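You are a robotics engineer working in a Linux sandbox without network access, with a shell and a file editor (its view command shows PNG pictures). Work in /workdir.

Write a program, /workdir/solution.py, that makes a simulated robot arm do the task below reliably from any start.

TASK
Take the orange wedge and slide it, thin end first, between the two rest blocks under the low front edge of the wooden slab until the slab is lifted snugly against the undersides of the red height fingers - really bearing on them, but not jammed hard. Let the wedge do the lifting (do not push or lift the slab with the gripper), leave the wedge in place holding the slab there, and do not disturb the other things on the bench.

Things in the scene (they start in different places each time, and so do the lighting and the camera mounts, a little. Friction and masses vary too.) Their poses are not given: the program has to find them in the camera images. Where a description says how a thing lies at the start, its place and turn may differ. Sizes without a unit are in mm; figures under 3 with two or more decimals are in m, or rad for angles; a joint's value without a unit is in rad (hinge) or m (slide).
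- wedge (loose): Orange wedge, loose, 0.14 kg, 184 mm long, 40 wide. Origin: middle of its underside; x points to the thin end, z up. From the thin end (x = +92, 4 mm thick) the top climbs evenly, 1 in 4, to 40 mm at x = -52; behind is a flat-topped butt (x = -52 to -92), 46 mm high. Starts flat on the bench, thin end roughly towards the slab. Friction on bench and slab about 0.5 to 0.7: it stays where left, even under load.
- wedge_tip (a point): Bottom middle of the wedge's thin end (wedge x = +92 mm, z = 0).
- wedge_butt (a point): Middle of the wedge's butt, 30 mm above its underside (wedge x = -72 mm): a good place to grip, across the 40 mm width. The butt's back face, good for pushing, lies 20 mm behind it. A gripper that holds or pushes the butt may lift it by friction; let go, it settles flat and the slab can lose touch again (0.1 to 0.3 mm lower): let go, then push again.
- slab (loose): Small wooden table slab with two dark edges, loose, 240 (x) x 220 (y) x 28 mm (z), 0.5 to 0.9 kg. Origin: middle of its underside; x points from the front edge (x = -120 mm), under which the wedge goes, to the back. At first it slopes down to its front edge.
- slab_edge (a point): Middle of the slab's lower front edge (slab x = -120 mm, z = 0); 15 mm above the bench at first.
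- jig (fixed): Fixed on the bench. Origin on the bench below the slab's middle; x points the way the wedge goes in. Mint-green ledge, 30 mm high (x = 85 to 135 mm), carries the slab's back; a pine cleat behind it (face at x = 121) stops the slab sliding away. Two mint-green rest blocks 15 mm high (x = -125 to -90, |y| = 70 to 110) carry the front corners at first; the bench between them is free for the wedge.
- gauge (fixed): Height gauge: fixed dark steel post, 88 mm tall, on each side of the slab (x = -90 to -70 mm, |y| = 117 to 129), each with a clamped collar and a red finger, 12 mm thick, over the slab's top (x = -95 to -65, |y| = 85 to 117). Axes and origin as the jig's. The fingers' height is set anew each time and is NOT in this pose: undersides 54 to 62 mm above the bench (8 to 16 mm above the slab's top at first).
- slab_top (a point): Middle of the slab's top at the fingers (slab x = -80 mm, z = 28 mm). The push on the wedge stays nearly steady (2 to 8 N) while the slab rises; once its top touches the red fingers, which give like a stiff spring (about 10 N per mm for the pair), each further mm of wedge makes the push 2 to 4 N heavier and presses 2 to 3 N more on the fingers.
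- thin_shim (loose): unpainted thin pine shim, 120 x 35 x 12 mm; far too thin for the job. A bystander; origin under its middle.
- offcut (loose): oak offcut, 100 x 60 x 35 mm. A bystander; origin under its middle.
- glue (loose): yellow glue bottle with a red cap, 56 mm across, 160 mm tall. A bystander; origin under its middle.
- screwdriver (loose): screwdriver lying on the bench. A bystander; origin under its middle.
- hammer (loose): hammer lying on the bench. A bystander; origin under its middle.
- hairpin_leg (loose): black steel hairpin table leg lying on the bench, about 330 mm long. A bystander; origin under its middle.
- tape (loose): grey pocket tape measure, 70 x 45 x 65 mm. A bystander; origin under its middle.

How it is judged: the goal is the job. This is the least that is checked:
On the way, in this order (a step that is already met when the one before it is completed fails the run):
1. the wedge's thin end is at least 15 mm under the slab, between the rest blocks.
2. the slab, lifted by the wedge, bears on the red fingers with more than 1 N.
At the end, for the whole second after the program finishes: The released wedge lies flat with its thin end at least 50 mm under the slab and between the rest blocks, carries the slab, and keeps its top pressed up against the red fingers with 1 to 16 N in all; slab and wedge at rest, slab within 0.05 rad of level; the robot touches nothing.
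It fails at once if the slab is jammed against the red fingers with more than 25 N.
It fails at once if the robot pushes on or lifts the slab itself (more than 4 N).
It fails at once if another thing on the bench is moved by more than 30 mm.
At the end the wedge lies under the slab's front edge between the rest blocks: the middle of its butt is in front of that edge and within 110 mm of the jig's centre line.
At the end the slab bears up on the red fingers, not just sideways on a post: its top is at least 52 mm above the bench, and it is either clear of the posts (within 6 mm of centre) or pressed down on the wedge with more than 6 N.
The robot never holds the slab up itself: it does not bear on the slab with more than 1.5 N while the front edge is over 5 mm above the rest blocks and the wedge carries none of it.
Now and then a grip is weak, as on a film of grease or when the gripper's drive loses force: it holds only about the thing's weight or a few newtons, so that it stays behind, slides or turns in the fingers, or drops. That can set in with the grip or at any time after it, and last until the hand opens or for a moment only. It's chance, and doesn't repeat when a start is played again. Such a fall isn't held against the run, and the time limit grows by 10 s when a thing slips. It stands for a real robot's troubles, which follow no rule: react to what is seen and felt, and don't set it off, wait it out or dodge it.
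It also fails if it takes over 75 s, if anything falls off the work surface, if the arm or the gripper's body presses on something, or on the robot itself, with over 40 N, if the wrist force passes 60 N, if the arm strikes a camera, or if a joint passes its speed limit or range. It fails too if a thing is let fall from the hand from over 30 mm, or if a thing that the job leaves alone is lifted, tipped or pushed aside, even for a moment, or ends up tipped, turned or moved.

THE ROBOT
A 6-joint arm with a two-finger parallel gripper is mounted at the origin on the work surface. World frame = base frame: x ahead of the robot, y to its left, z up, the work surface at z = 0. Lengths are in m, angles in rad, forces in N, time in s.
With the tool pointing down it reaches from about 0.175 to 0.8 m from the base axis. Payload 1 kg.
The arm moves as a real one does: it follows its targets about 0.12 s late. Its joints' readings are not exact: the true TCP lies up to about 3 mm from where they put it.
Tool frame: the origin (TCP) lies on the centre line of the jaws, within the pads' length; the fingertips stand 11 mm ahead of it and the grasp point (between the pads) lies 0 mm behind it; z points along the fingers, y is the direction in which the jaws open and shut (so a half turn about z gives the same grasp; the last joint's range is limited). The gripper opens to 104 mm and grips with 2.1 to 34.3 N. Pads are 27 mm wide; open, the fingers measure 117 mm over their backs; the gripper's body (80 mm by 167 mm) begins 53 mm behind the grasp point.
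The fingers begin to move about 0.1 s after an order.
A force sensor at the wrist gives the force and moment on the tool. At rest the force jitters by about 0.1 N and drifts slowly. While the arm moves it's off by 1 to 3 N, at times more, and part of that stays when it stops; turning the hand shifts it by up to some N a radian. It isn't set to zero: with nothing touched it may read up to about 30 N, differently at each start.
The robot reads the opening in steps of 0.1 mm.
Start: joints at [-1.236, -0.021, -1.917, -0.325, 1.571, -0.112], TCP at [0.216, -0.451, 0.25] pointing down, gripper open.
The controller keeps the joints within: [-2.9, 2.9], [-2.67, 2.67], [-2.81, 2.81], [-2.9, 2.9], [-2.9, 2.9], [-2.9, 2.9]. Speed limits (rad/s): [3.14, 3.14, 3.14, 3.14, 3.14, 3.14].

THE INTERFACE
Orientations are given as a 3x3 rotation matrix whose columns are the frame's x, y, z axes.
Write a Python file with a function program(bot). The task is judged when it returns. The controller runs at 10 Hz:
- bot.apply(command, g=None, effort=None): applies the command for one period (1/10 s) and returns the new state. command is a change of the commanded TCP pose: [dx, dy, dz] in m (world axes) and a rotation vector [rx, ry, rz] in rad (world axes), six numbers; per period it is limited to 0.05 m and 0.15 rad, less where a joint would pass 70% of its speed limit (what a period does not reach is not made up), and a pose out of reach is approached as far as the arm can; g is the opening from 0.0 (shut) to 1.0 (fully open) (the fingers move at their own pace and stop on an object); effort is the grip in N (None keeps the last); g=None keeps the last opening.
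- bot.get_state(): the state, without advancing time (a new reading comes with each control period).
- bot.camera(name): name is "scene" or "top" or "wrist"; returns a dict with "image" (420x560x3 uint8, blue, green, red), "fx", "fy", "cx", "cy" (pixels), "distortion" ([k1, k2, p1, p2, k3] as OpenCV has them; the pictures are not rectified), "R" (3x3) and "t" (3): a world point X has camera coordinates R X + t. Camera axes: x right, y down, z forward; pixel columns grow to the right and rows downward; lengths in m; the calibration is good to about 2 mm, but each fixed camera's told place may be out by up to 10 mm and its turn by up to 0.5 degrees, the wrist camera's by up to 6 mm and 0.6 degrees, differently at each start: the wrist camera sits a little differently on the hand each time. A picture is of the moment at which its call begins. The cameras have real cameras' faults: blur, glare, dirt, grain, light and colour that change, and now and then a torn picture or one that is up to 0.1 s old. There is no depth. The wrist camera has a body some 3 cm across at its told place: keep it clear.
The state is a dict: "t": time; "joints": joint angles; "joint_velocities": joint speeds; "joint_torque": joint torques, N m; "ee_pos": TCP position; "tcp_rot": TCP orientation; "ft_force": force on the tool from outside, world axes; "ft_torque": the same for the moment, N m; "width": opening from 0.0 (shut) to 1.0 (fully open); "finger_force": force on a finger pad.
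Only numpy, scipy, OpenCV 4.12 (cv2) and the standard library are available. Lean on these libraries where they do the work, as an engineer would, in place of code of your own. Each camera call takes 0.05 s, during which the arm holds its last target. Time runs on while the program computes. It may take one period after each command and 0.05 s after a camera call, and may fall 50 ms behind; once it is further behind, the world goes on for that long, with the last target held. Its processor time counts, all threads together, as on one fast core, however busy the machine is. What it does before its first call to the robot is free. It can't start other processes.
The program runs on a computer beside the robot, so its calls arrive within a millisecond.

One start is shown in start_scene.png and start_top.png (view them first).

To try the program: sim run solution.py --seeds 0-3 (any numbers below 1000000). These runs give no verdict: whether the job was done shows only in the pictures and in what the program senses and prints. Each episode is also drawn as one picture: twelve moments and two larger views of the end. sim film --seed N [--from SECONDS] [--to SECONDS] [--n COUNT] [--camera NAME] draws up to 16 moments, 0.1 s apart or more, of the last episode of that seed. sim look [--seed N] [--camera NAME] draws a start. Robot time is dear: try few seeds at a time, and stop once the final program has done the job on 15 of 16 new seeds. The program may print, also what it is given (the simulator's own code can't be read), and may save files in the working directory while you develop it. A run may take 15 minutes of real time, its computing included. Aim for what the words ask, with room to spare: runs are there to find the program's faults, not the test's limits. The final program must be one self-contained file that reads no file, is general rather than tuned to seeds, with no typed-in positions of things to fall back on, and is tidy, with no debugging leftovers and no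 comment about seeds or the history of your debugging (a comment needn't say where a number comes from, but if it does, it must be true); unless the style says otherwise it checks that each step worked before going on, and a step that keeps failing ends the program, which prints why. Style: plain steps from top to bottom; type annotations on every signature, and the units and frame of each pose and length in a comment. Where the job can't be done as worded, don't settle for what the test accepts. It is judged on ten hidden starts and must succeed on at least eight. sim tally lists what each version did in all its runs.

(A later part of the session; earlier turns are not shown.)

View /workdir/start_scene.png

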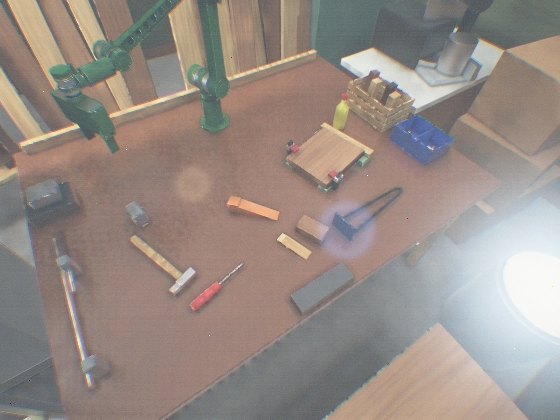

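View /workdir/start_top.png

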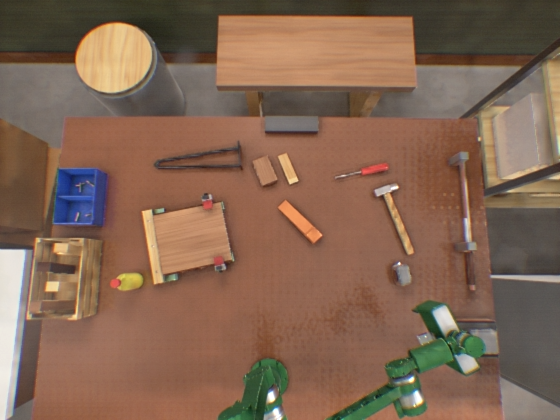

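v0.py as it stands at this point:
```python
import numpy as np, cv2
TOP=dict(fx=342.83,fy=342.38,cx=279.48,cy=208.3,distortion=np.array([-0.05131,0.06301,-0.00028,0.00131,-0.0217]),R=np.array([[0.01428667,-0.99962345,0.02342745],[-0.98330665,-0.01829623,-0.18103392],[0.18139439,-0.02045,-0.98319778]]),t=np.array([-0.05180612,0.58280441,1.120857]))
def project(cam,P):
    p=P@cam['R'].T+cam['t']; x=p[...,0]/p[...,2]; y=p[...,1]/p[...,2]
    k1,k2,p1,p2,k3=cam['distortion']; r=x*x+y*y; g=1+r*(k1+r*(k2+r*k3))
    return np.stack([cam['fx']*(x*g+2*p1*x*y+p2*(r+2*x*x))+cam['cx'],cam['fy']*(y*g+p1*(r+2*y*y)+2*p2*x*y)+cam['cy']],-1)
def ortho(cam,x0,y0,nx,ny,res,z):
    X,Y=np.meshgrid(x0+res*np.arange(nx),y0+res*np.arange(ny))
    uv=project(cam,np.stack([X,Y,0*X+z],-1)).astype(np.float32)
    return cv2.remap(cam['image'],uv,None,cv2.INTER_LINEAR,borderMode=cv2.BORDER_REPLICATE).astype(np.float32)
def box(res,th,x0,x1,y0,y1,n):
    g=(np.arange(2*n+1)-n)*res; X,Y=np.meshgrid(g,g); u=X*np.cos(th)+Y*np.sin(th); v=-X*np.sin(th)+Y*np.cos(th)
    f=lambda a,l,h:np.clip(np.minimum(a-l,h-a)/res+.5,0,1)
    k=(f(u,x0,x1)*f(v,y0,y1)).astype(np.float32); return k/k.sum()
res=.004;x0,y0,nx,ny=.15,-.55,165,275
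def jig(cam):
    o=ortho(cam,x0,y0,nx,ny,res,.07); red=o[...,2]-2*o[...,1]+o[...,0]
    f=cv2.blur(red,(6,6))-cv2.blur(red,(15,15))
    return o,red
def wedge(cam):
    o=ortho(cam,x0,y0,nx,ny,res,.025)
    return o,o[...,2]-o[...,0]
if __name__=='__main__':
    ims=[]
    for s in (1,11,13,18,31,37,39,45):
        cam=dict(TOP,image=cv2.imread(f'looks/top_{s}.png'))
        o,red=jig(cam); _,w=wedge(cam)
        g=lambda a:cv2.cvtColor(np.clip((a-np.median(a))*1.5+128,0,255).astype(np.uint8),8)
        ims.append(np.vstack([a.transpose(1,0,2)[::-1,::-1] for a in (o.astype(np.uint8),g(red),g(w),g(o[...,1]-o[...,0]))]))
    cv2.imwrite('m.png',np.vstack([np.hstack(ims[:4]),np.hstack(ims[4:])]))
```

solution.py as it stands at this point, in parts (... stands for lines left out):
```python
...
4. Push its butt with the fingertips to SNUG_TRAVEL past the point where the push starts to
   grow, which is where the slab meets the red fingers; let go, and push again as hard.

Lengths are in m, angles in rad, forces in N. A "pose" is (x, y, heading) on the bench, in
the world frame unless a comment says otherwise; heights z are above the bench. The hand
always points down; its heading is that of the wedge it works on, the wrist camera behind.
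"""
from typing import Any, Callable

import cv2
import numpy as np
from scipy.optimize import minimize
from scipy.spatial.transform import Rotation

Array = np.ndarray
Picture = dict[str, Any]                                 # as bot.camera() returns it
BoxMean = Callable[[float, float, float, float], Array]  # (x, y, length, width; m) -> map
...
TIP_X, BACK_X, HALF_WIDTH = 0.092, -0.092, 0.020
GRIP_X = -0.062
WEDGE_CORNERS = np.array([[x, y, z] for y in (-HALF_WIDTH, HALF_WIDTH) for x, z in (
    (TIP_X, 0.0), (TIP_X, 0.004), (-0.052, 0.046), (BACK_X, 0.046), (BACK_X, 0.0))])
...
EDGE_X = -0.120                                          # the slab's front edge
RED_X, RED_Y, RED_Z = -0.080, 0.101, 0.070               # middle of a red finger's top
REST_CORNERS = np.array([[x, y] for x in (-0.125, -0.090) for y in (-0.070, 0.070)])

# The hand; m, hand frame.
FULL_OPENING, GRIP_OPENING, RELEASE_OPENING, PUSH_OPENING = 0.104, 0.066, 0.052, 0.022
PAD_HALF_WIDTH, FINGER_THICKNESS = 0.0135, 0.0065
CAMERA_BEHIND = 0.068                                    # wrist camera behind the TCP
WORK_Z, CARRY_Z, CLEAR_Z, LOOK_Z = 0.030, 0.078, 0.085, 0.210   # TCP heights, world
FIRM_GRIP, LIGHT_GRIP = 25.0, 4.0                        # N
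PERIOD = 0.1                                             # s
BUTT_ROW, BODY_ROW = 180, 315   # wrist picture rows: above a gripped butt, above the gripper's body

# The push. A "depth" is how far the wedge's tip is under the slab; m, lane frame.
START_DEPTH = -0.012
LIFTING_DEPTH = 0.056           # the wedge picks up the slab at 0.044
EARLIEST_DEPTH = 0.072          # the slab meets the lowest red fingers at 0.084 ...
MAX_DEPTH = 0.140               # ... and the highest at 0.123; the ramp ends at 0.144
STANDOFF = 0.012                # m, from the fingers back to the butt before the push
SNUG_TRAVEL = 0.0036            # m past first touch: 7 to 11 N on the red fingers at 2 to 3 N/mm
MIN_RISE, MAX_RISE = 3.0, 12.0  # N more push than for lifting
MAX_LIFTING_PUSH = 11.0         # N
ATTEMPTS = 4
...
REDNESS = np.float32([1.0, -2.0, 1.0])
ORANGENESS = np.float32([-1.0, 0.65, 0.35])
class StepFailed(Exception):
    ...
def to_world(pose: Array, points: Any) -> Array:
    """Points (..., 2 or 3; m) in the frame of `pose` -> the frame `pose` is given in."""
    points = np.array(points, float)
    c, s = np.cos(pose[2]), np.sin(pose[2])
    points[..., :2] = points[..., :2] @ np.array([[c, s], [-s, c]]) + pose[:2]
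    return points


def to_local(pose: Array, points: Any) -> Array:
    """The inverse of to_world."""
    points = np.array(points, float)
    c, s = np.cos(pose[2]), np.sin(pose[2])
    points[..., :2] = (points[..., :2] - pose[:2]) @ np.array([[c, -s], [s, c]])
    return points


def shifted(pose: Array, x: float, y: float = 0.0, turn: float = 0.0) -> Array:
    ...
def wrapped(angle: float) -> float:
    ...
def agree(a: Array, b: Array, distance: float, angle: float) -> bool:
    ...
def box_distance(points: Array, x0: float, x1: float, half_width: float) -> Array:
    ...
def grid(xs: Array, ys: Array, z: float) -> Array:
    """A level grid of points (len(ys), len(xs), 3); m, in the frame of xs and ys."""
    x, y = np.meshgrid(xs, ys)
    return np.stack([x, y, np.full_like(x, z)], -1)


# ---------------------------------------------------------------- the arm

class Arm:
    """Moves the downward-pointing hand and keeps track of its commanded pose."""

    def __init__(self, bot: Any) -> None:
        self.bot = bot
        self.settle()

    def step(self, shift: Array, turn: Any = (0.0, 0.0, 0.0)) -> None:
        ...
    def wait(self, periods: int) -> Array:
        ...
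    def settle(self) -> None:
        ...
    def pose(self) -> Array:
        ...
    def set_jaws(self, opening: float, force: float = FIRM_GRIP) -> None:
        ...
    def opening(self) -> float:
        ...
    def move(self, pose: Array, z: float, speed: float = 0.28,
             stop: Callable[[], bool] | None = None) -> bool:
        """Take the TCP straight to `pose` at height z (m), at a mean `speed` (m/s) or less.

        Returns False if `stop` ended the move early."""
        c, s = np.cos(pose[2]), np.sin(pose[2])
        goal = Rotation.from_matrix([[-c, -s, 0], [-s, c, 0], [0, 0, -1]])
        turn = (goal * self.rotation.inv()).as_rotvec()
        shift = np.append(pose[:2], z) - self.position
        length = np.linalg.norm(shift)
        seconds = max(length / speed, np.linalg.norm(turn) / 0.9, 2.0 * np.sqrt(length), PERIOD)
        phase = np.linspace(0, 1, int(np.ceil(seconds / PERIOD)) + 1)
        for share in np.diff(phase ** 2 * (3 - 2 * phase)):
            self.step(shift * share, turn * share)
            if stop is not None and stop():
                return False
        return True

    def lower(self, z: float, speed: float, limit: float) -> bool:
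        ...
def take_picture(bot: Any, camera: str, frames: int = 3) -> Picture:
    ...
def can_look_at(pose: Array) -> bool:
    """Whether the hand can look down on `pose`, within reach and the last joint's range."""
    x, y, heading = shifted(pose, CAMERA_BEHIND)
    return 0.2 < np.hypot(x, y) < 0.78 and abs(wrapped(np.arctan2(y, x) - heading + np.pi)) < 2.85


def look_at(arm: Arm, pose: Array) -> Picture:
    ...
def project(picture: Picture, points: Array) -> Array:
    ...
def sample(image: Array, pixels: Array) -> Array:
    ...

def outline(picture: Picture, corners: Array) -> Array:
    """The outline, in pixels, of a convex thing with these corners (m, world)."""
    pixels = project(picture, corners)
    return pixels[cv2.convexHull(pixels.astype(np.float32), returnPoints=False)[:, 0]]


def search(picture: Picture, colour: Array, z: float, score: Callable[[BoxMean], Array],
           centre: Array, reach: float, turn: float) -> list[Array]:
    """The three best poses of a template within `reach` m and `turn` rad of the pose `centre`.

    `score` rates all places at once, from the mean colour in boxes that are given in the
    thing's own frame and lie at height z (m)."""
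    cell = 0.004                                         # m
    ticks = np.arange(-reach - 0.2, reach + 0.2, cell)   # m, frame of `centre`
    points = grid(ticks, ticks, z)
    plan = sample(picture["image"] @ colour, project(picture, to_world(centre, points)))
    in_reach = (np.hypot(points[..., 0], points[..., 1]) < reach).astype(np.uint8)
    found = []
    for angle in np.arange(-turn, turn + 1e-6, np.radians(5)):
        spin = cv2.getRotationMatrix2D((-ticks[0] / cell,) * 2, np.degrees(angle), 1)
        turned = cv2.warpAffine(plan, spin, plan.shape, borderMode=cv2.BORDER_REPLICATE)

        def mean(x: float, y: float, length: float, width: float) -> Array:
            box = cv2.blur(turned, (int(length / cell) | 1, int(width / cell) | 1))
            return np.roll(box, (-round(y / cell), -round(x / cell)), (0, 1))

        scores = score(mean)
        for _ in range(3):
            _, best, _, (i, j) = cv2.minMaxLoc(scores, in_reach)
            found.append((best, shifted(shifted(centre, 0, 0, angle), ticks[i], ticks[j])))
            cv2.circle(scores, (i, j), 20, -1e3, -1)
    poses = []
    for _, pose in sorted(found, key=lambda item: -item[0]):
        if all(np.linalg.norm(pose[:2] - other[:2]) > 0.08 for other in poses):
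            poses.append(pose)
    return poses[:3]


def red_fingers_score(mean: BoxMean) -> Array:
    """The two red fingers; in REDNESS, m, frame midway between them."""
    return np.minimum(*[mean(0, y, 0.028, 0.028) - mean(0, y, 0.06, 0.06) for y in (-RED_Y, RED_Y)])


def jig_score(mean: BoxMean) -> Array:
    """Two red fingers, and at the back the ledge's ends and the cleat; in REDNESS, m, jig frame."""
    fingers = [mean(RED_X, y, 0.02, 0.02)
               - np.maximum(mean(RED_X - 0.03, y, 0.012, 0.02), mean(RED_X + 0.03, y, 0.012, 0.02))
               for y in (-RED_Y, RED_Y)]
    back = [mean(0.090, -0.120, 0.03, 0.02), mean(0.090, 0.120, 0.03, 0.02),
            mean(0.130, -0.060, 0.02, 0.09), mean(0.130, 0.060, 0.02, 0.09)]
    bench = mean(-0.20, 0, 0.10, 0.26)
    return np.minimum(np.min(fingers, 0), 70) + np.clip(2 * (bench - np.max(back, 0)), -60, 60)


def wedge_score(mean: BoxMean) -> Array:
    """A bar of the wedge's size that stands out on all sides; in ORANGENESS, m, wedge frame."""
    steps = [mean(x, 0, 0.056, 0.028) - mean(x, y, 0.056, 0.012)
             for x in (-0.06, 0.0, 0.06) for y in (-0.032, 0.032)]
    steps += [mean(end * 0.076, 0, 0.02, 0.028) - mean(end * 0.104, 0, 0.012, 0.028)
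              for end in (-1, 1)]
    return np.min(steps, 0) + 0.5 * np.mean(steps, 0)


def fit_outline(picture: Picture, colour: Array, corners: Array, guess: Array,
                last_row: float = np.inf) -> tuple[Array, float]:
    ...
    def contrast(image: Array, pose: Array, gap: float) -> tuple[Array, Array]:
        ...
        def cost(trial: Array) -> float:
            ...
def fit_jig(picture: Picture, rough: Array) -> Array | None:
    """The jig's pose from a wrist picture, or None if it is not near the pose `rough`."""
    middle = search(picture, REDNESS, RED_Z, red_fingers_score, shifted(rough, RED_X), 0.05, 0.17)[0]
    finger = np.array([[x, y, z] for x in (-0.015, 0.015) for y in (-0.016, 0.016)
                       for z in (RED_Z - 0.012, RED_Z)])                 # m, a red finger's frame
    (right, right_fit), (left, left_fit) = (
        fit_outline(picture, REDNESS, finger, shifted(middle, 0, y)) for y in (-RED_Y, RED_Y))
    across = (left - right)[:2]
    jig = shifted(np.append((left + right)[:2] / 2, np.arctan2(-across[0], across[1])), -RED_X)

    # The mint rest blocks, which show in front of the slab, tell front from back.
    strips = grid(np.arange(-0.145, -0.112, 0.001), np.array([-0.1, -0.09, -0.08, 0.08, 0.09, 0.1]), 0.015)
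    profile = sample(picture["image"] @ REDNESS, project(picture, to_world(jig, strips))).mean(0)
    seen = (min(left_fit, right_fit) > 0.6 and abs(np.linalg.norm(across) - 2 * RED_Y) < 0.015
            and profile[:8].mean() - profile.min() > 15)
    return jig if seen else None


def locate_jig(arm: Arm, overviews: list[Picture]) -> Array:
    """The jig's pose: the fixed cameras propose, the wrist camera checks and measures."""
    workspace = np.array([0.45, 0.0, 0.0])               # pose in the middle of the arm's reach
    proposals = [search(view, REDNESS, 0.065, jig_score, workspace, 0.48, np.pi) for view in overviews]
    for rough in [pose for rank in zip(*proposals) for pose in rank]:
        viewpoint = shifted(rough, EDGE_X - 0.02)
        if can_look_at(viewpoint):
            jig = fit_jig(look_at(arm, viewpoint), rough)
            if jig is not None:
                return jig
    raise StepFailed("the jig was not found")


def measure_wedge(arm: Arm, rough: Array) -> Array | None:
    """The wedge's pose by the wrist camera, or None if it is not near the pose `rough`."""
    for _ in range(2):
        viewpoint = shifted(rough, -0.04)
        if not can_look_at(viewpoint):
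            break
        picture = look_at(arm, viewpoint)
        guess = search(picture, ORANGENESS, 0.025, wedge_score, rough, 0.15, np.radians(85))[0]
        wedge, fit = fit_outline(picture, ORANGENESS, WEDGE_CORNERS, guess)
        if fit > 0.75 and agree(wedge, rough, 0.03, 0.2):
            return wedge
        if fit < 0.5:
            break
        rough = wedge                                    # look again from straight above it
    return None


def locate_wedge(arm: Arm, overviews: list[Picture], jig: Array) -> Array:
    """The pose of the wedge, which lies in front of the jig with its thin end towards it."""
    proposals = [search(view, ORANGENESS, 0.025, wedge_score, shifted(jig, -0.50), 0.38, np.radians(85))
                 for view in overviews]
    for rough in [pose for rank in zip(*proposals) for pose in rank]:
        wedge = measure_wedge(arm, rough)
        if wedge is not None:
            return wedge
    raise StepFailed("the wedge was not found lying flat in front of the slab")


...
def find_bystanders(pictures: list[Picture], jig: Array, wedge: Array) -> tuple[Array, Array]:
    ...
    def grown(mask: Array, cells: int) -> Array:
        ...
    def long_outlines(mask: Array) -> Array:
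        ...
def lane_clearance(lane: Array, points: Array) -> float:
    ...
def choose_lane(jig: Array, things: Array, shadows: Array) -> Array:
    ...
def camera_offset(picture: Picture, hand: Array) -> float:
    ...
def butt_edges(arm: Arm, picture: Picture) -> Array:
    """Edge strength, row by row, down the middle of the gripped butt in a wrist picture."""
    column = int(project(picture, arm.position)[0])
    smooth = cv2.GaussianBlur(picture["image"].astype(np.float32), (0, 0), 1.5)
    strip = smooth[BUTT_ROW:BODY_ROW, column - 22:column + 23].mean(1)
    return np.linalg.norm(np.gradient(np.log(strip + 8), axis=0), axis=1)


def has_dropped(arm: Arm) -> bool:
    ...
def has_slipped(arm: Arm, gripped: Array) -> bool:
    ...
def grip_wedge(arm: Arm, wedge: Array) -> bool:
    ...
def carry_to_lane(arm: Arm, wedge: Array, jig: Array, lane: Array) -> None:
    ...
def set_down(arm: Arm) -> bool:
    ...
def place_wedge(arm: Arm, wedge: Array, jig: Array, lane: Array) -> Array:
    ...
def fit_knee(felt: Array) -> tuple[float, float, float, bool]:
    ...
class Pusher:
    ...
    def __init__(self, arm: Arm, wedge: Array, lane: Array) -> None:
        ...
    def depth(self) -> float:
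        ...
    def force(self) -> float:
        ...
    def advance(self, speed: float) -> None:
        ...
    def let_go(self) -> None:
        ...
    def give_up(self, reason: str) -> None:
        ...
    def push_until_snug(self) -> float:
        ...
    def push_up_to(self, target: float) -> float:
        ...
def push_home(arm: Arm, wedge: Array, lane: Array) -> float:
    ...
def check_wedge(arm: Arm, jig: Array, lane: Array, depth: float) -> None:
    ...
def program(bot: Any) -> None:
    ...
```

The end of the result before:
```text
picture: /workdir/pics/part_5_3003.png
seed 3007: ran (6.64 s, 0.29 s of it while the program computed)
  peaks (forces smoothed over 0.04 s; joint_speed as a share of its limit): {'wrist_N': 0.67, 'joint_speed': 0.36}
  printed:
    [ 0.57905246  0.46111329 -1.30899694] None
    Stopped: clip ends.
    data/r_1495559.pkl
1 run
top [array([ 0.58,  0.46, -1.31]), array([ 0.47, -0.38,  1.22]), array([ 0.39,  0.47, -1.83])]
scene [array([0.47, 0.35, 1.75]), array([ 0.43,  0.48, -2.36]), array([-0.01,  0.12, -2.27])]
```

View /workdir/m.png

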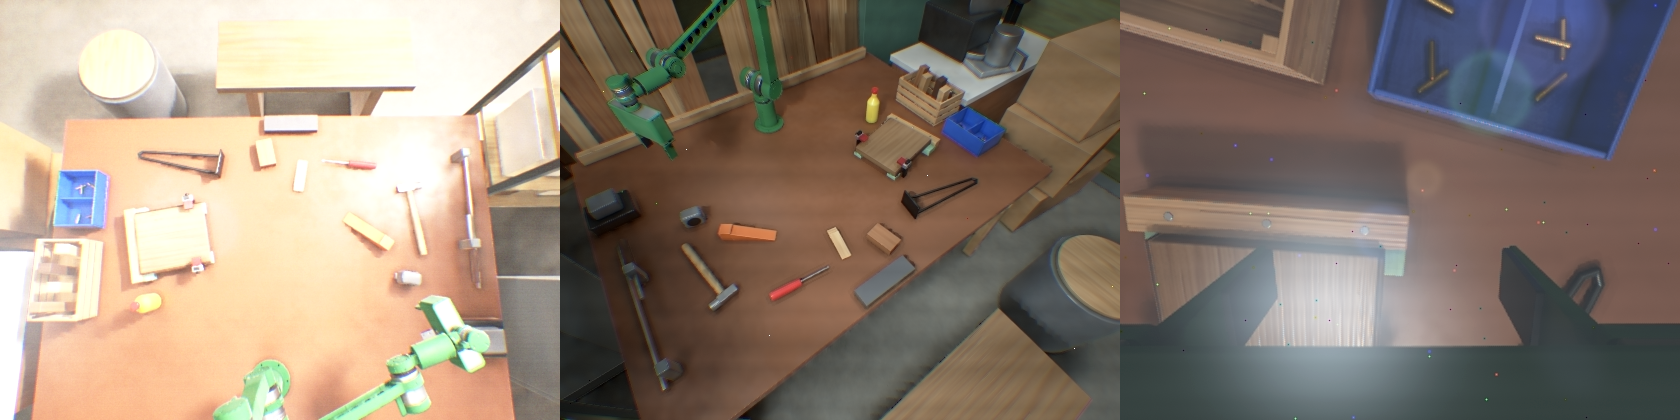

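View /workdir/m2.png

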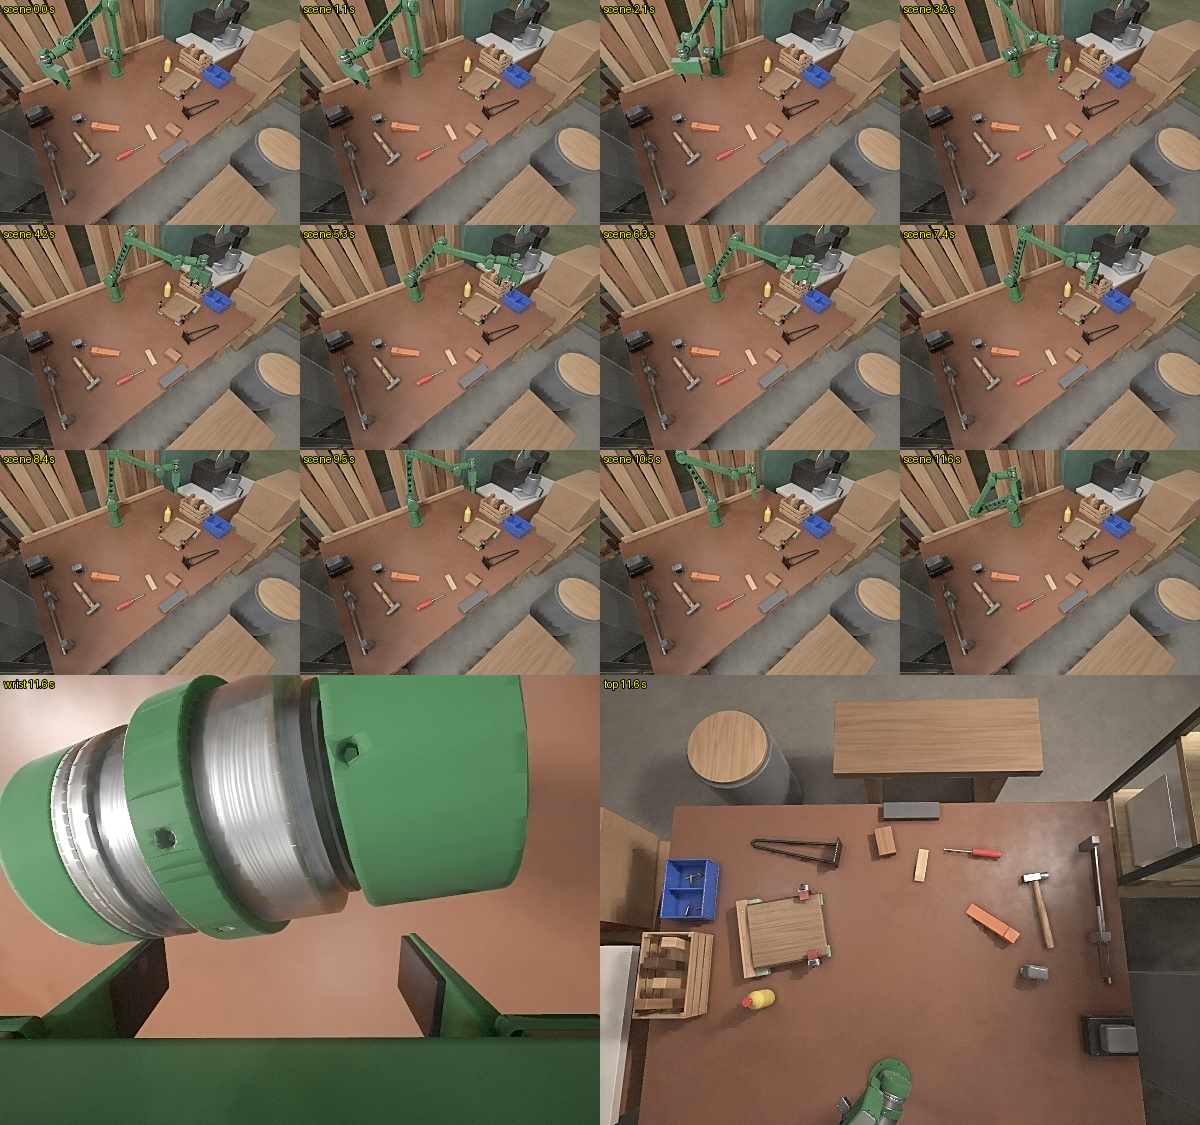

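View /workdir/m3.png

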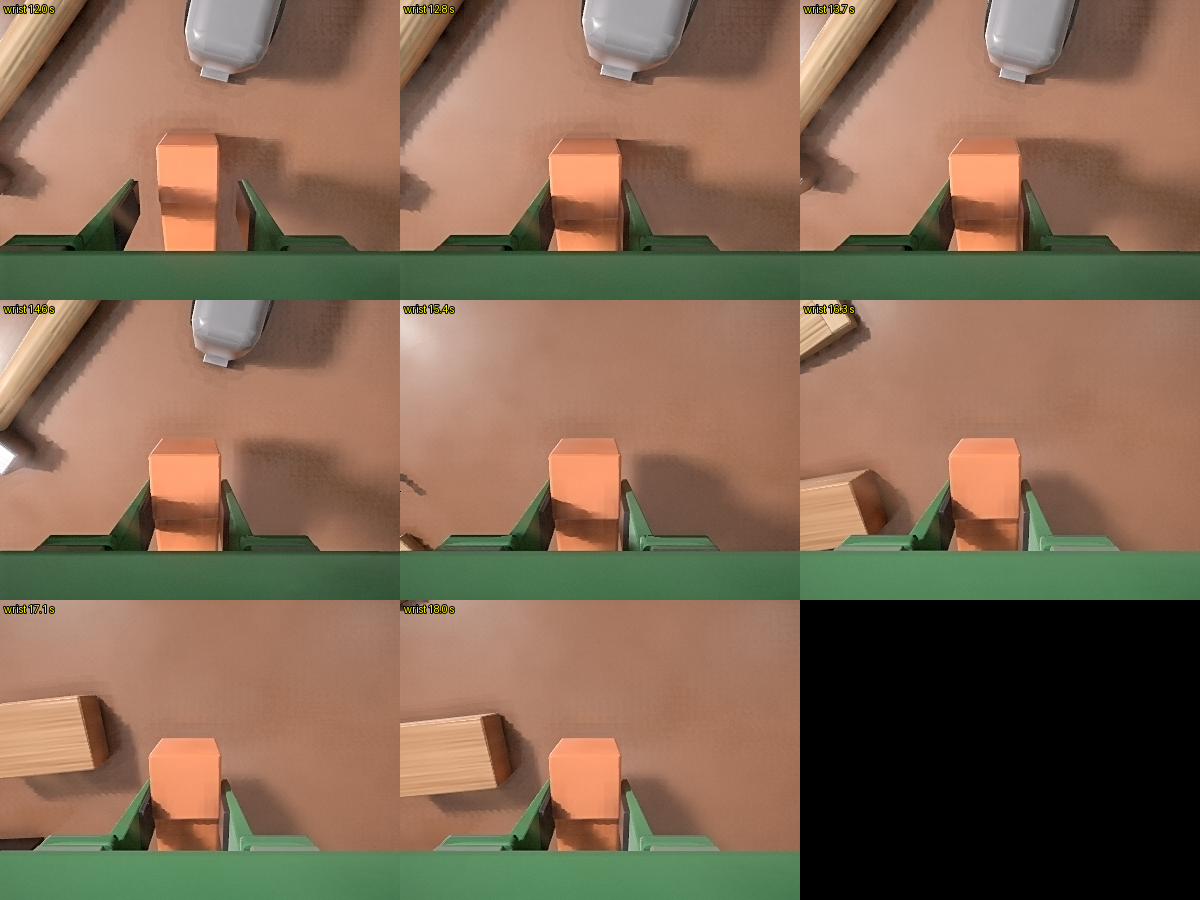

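```bash
cd /workdir; python3 - <<'E'
s=open('solution.py').read()
def rep(a,b):
    global s
    assert s.count(a)==1,a
    s=s.replace(a,b)
rep('''        c, s = np.cos(pose[2]), np.sin(pose[2])
        goal = Rotation.from_matrix([[-c, -s, 0], [-s, c, 0], [0, 0, -1]])
        turn = (goal * self.rotation.inv()).as_rotvec()
''','''        # Turn the way round that keeps the last joint in range, and level the hand meanwhile.
        here = self.pose()
        yaw = (np.arctan2(pose[1], pose[0]) - np.arctan2(here[1], here[0])
               - (last_joint(pose) - last_joint(here)))
        c, s = np.cos(here[2]), np.sin(here[2])
        level = Rotation.from_matrix([[-c, -s, 0], [-s, c, 0], [0, 0, -1]])
        tilt = level * self.rotation.inv()
        turn = Rotation.from_rotvec([0, 0, yaw / 2]).apply(tilt.as_rotvec()) + (0, 0, yaw)
''')
rep('''            self.step(shift * share, turn * share)
''','''            self.step(shift * share, turn * share)
            if np.linalg.norm(self.position - self.state["ee_pos"]) > MAX_LAG:
                raise StepFailed("the arm did not follow its path")
''')
rep('''PERIOD = 0.1  ''','''MAX_LAG = 0.09                                           # from the commanded to the measured TCP
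PERIOD = 0.1  ''')
rep('''class Arm:''','''def last_joint(pose: Array) -> float:
    """The angle (rad) of the last joint when the hand is at `pose`."""
    return wrapped(np.arctan2(pose[1], pose[0]) - pose[2] + np.pi)


class Arm:''')
rep('''    """Whether the hand can look down on `pose`, within reach and the last joint's range."""
    x, y, heading = shifted(pose, CAMERA_BEHIND)
    return 0.2 < np.hypot(x, y) < 0.78 and abs(wrapped(np.arctan2(y, x) - heading + np.pi)) < 2.85
''','''    """Whether the hand can look down on `pose`: within reach and the last joint's range, and
    so far ahead of the base that no straight way there passes near the arm's shoulder."""
    hand = shifted(pose, CAMERA_BEHIND)
    return hand[0] > 0.25 and np.hypot(*hand[:2]) < 0.78 and abs(last_joint(hand)) < 2.8
''')
a=s.index('def search('); b=s.index('def red_fingers_score')
s=s[:a]+'''def search(pictures: list[Picture], colour: Array, z: float, score: Callable[[BoxMean], Array],
           centre: Array, reach: float, turn: float) -> list[Array]:
    """The best poses of a template, best first, within `reach` m and `turn` rad of `centre`.

    `score` rates all places at once, from the mean colour in boxes that are given in the
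    thing's own frame and lie at height z (m)."""
    cell = 0.004                                         # m
    ticks = np.arange(-reach - 0.2, reach + 0.2, cell)   # m, frame of the pose `centre`
    points = grid(ticks, ticks, z)
    in_reach = (np.hypot(points[..., 0], points[..., 1]) < reach).astype(np.uint8)
    plans = [sample(picture["image"] @ colour, project(picture, to_world(centre, points)))
             for picture in pictures]
    found = []
    for plan, angle in product(plans, np.arange(-turn, turn + 1e-6, np.radians(5))):
        spin = cv2.getRotationMatrix2D((-ticks[0] / cell,) * 2, np.degrees(angle), 1)
        turned = cv2.warpAffine(plan, spin, plan.shape, borderMode=cv2.BORDER_REPLICATE)

        def mean(x: float, y: float, length: float, width: float) -> Array:
            box = cv2.blur(turned, (int(length / cell) | 1, int(width / cell) | 1))
            return np.roll(box, (-round(y / cell), -round(x / cell)), (0, 1))

        scores = score(mean)
        for _ in range(3):
            _, best, _, (i, j) = cv2.minMaxLoc(scores, in_reach)
            found.append((best, shifted(shifted(centre, 0, 0, angle), ticks[i], ticks[j])))
            cv2.circle(scores, (i, j), 20, -1e3, -1)
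    poses = []
    for _, pose in sorted(found, key=lambda item: -item[0]):
        if len(poses) < ATTEMPTS and not any(agree(pose, other, 0.08, 1.0) for other in poses):
            poses.append(pose)
    return poses


'''+s[b:]
rep("from typing import","from itertools import product\nfrom typing import")
rep("search(picture, REDNESS","search([picture], REDNESS"); rep("search(picture, ORANGENESS","search([picture], ORANGENESS")
rep('''    proposals = [search(view, REDNESS, 0.065, jig_score, workspace, 0.48, np.pi) for view in overviews]
    for rough in [pose for rank in zip(*proposals) for pose in rank]:''','''    for rough in search(overviews, REDNESS, 0.065, jig_score, workspace, 0.48, np.pi):''')
rep('''    proposals = [search(view, ORANGENESS, 0.025, wedge_score, shifted(jig, -0.50), 0.38, np.radians(85))
                 for view in overviews]
    for rough in [pose for rank in zip(*proposals) for pose in rank]:''','''    in_front = shifted(jig, -0.50)
    for rough in search(overviews, ORANGENESS, 0.025, wedge_score, in_front, 0.38, np.radians(85)):''')
rep("BUTT_ROW, BODY_ROW = 180, 315   # wrist picture rows: above a gripped butt, above the gripper's body",
"BUTT_ROWS = slice(180, 258)     # wrist picture rows that show the back of a gripped butt\nBODY_ROW = 315                  # wrist picture row below which the gripper's body may hide things")
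rep("smooth[BUTT_ROW:BODY_ROW,","smooth[BUTT_ROWS,")
rep("down the middle of the gripped butt in a wrist picture","across the back of the gripped butt in a wrist picture")
open('solution.py','w').write(s)
E
cat > t_all.py <<'E'
import solution as S,pickle,glob,numpy as np,types,cv2
from v0 import TOP
for fn in sorted(glob.glob('data/*')):
    D=pickle.load(open(fn,'rb')); o=[]
    if 'p_' in fn: V=[D['top'],D['scene']]
    else:
        log,pics=D; V=[pics[0][2],pics[1][2]]; T=np.array([l[2]['t'] for l in log])
        for n,t,p in pics:
            st=log[max(np.searchsorted(T,t)-1,0)][2]
            if n=='wrist' and st['ee_pos'][2]<.1:
                e=S.butt_edges(types.SimpleNamespace(position=st['ee_pos']),p)
                if st['ee_pos'][2]<.05: e0=e
                else: o.append('%.2f'%np.corrcoef(e0,e)[0,1])
        C=np.cumsum([l[0][:3] for l in log],0); P=np.array([l[2]['ee_pos'] for l in log]); o.append('lag %.3f'%np.linalg.norm(C+P[3]-P,axis=1).max())
        st=log[-1][2]; x=-st['tcp_rot'][:,0]; o.append('j6 err %.2f'%(S.last_joint(np.r_[st['ee_pos'][:2],np.arctan2(x[1],x[0])])-st['joints'][5]))
    J=S.search(V,S.REDNESS,.065,S.jig_score,np.array([.45,0,0]),.48,np.pi); W=S.search(V,S.ORANGENESS,.025,S.wedge_score,S.shifted(J[0],-.5),.38,np.radians(85))
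    print(fn,J[0].round(2),W[0].round(2),S.can_look_at(S.shifted(J[0],-.14)),S.can_look_at(S.shifted(W[0],-.04)),o)
E
python3 t_all.py
mkdir -p sc; for s in 56 54 18 11 45 64 37 28 72 39 50 58; do p=$(sim look --seed $s --camera scene | awk '{print $2}'); cp $p sc/$s.png; done
python3 - <<'E'
import solution as S,pickle,glob,numpy as np,cv2
from v0 import TOP
sc=pickle.load(open('data/p_629_299.pkl','rb'))['scene']
for s in (56,54,18,11,45,64,37,28,72,39,50,58):
    V=[dict(TOP,image=cv2.imread(f'looks/top_{s}.png')),dict(sc,image=cv2.imread(f'sc/{s}.png'))]
    J=S.search(V,S.REDNESS,.065,S.jig_score,np.array([.45,0,0]),.48,np.pi); W=S.search(V,S.ORANGENESS,.025,S.wedge_score,S.shifted(J[0],-.5),.38,np.radians(85))
    print(s,J[0].round(2),[w.round(2) for w in W[:2]])
E
```

```text
data/p_470_272.pkl [ 0.47  0.48 -1.57] [ 0.73  0.8  -3.05] True False []
data/p_502_174.pkl [0.5  0.17 1.22] [ 0.46 -0.34  1.31] True True []
data/p_629_299.pkl [0.63 0.3  1.75] [ 0.5  -0.19  0.79] True True []
data/p_637_255.pkl [0.64 0.26 1.66] [ 0.55 -0.25  0.87] True True []
data/p_652_178.pkl [0.65 0.18 1.48] [ 0.62 -0.18  1.83] True True []
data/p_652_265.pkl [0.64 0.27 1.66] [ 0.37 -0.33  1.66] True True []
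data/r_106443.pkl [0.47 0.26 1.31] [ 0.54 -0.32  1.92] True True ['0.94', 'lag 0.046', 'j6 err 0.12']
data/r_127888.pkl [0.47 0.26 1.31] [ 0.54 -0.32  1.92] True True ['0.91', 'lag 0.046', 'j6 err 0.12']
data/r_1495559.pkl [ 0.58  0.46 -1.31] [ 0.68  0.81 -0.  ] True False ['lag 0.044', 'j6 err 0.07']
data/r_208529.pkl [0.65 0.18 1.48] [ 0.62 -0.18  1.83] True True ['0.71', 'lag 0.045', 'j6 err 0.08']
data/r_2189971.pkl [0.53 0.2  1.57] [ 0.5  -0.12  1.31] True True ['0.89', 'lag 0.045', 'j6 err 0.10']
data/r_2351789.pkl [0.45 0.23 1.13] [ 0.46 -0.12  1.83] True True ['-0.33', '0.92', 'lag 0.045', 'j6 err 0.13']
data/r_274212.pkl [0.56 0.36 2.01] [ 0.61 -0.21  2.01] True True ['0.89', '0.80', 'lag 0.045', 'j6 err 0.09']
data/r_4309110.pkl [0.5  0.23 1.66] [ 0.49 -0.32  1.48] True True ['0.96', '0.94', 'lag 0.046', 'j6 err 0.11']
data/r_5379362.pkl [0.47 0.28 1.57] [ 0.62 -0.29  1.31] True True ['0.96', 'lag 0.045', 'j6 err 0.11']
data/r_5872837.pkl [0.53 0.33 1.57] [ 0.53 -0.17  1.57] True True ['-0.21', 'lag 0.046', 'j6 err 0.10']
data/r_6074861.pkl [0.58 0.24 1.4 ] [ 0.5  -0.4   0.96] True True ['lag 0.046', 'j6 err 0.09']
data/r_878253.pkl [0.63 0.3  1.75] [ 0.5  -0.19  0.79] True True ['0.95', 'lag 0.045', 'j6 err 0.08']
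56 [ 0.45  0.39 -2.18] [array([ 0.71,  0.76, -2.97]), array([ 0.41,  0.7 , -2.01])]
54 [0.58 0.18 1.57] [array([ 0.4, -0.3,  1.4]), array([ 0.56, -0.51,  3.05])]
18 [0.59 0.31 1.4 ] [array([ 0.58, -0.21,  1.4 ]), array([ 0.86, -0.06,  1.57])]
11 [0.52 0.15 1.22] [array([ 0.49, -0.35,  1.31]), array([ 0.6 , -0.57, -0.26])]
45 [0.47 0.19 1.4 ] [array([ 0.55, -0.11,  2.36]), array([ 0.55, -0.48, -0.09])]
64 [0.45 0.17 1.66] [array([ 0.63, -0.18,  1.66]), array([ 0.37, -0.68,  3.05])]
37 [0.52 0.2  1.75] [array([ 0.41, -0.16,  1.13]), array([ 0.51, -0.57,  0.26])]
28 [0.47 0.19 1.4 ] [array([ 0.5 , -0.14,  2.09]), array([ 0.6 , -0.5 ,  0.44])]
72 [0.57 0.13 1.66] [array([ 0.5 , -0.27,  0.96]), array([ 0.66, -0.71,  3.14])]
39 [0.62 0.25 1.31] [array([ 0.45, -0.24,  1.57]), array([ 0.52, -0.54,  0.26])]
50 [0.49 0.35 1.92] [array([ 0.5 , -0.08,  1.57]), array([ 0.5 , -0.16,  1.57])]
58 [0.5  0.35 1.4 ] [array([ 0.61, -0.15,  2.36]), array([ 0.66, -0.25,  2.36])]
```

```bash
cd /workdir; python3 - <<'E'
s=open('solution.py').read()
def rep(a,b):
    global s
    assert s.count(a)==1,a
    s=s.replace(a,b)
a=s.index('    fingers = [mean(RED_X, y, 0.02'); b=s.index('def wedge_score')
s=s[:a]+'''    bench = mean(-0.20, 0, 0.10, 0.26)
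    fingers = [mean(RED_X, y, 0.02, 0.02) - beside for y in (-RED_Y, RED_Y) for beside in (
        mean(RED_X - 0.03, y, 0.012, 0.02), mean(RED_X + 0.03, y, 0.012, 0.02),
        mean(RED_X, 0.65 * y, 0.02, 0.012), bench)]
    back = [mean(0.090, -0.120, 0.03, 0.02), mean(0.090, 0.120, 0.03, 0.02),
            mean(0.130, -0.060, 0.02, 0.09), mean(0.130, 0.060, 0.02, 0.09)]
    return np.minimum(np.min(fingers, 0), 70) + np.clip(2 * (bench - np.max(back, 0)), -60, 30)


'''+s[b:]
rep('''def last_joint(pose: Array) -> float:
    """The angle (rad) of the last joint when the hand is at `pose`."""
    return wrapped(np.arctan2(pose[1], pose[0]) - pose[2] + np.pi)
''','''def base_joint(pose: Array) -> float:
    """The angle (rad) of the first joint when the hand is at `pose`."""
    return np.arctan2(pose[1], pose[0]) - np.arcsin(ARM_OFFSET / np.hypot(pose[0], pose[1]))


def last_joint(pose: Array) -> float:
    """The angle (rad) of the last joint when the hand is at `pose`."""
    return wrapped(base_joint(pose) - pose[2] + np.pi)
''')
rep('''        yaw = (np.arctan2(pose[1], pose[0]) - np.arctan2(here[1], here[0])
               - (last_joint(pose) - last_joint(here)))
''','''        yaw = base_joint(pose) - base_joint(here) - (last_joint(pose) - last_joint(here))
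''')
rep("MAX_LAG = 0.09 ","ARM_OFFSET = 0.056                                       # TCP beside the first joint's heading\nMAX_LAG = 0.09 ")
open('solution.py','w').write(s)
E
python3 t_all.py
for s in $(seq 100 169); do p=$(sim look --seed $s --camera scene | awk '{print $2}'); cp $p sc/$s.png; p=$(sim look --seed $s --camera top | awk '{print $2}'); cp $p sc/t$s.png; done
for s in 56 54 18 11 45 64 37 28 72 39 50 58; do cp looks/top_$s.png sc/t$s.png; done
cat > t_both.py <<'E'
import solution as S,pickle,glob,numpy as np,cv2,time
from v0 import TOP
sc=pickle.load(open('data/p_629_299.pkl','rb'))['scene']; ims=[]
for s in [56,54,18,11,45,64,37,28,72,39]+list(range(100,170)):
    V=[dict(TOP,image=cv2.imread(f'sc/t{s}.png')),dict(sc,image=cv2.imread(f'sc/{s}.png'))]; t=time.process_time()
    J=S.search(V,S.REDNESS,.065,S.jig_score,np.array([.45,0,0]),.48,np.pi); W=S.search(V,S.ORANGENESS,.025,S.wedge_score,S.shifted(J[0],-.5),.38,np.radians(85))
    if not(S.can_look_at(S.shifted(J[0],-.14)) and S.can_look_at(S.shifted(W[0],-.04))): print('unreachable',s)
    im=V[0]['image'].copy()
    for p,P,c in[(J[0],[[-.12,-.11,.04],[.12,-.11,.05],[.12,.11,.05],[-.12,.11,.04],[-.12,0,0],[-.32,0,0],[-.12,0,0]],(255,0,0)),(W[0],[[-.092,-.02,.025],[.092,-.02,.025],[.092,.02,.025],[-.092,.02,.025]],(255,0,0))]:
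        cv2.polylines(im,[S.project(TOP,S.to_world(p,P)).round().astype(np.int32)],True,c)
    i=cv2.resize(im[110:320,110:430],(240,158));cv2.putText(i,str(s),(2,15),0,.5,(0,0,0)); ims.append(i)
print(time.process_time()-t)
cv2.imwrite('m.png',np.vstack([np.hstack(ims[i:i+8]) for i in range(0,80,8)]))
E
python3 t_both.py
```

View /workdir/m.png

```text
data/p_470_272.pkl [0.47 0.28 1.57] [ 0.62 -0.29  1.31] True True []
data/p_502_174.pkl [0.5  0.17 1.22] [ 0.46 -0.34  1.31] True True []
data/p_629_299.pkl [0.63 0.3  1.75] [ 0.51 -0.19  0.79] True True []
data/p_637_255.pkl [0.63 0.25 1.66] [ 0.55 -0.25  0.87] True True []
data/p_652_178.pkl [0.65 0.18 1.48] [ 0.62 -0.18  1.83] True True []
data/p_652_265.pkl [0.65 0.26 1.66] [ 0.38 -0.33  1.75] True True []
data/r_106443.pkl [0.47 0.27 1.22] [ 0.54 -0.32  1.92] True True ['0.94', 'lag 0.046', 'j6 err -0.00']
data/r_127888.pkl [0.47 0.27 1.22] [ 0.54 -0.32  1.92] True True ['0.91', 'lag 0.046', 'j6 err -0.00']
data/r_1495559.pkl [0.47 0.36 1.75] [ 0.49 -0.35  0.87] True True ['lag 0.044', 'j6 err 0.00']
data/r_208529.pkl [0.66 0.18 1.48] [ 0.62 -0.18  1.83] True True ['0.71', 'lag 0.045', 'j6 err -0.00']
data/r_2189971.pkl [0.54 0.21 1.57] [ 0.5  -0.12  1.31] True True ['0.89', 'lag 0.045', 'j6 err -0.00']
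data/r_2351789.pkl [0.45 0.23 1.13] [ 0.46 -0.12  1.83] True True ['-0.33', '0.92', 'lag 0.045', 'j6 err -0.00']
data/r_274212.pkl [0.56 0.36 2.01] [ 0.61 -0.21  2.01] True True ['0.89', '0.80', 'lag 0.045', 'j6 err -0.00']
data/r_4309110.pkl [0.5  0.23 1.66] [ 0.49 -0.32  1.48] True True ['0.96', '0.94', 'lag 0.046', 'j6 err -0.00']
data/r_5379362.pkl [0.47 0.27 1.57] [ 0.62 -0.28  1.4 ] True True ['0.96', 'lag 0.045', 'j6 err -0.00']
data/r_5872837.pkl [0.53 0.32 1.57] [ 0.53 -0.17  1.57] True True ['-0.21', 'lag 0.046', 'j6 err -0.00']
data/r_6074861.pkl [0.58 0.25 1.4 ] [ 0.5  -0.4   0.96] True True ['lag 0.046', 'j6 err -0.00']
data/r_878253.pkl [0.63 0.3  1.75] [ 0.51 -0.19  0.79] True True ['0.95', 'lag 0.045', 'j6 err -0.00']
unreachable 56
1.5423507849999964
```

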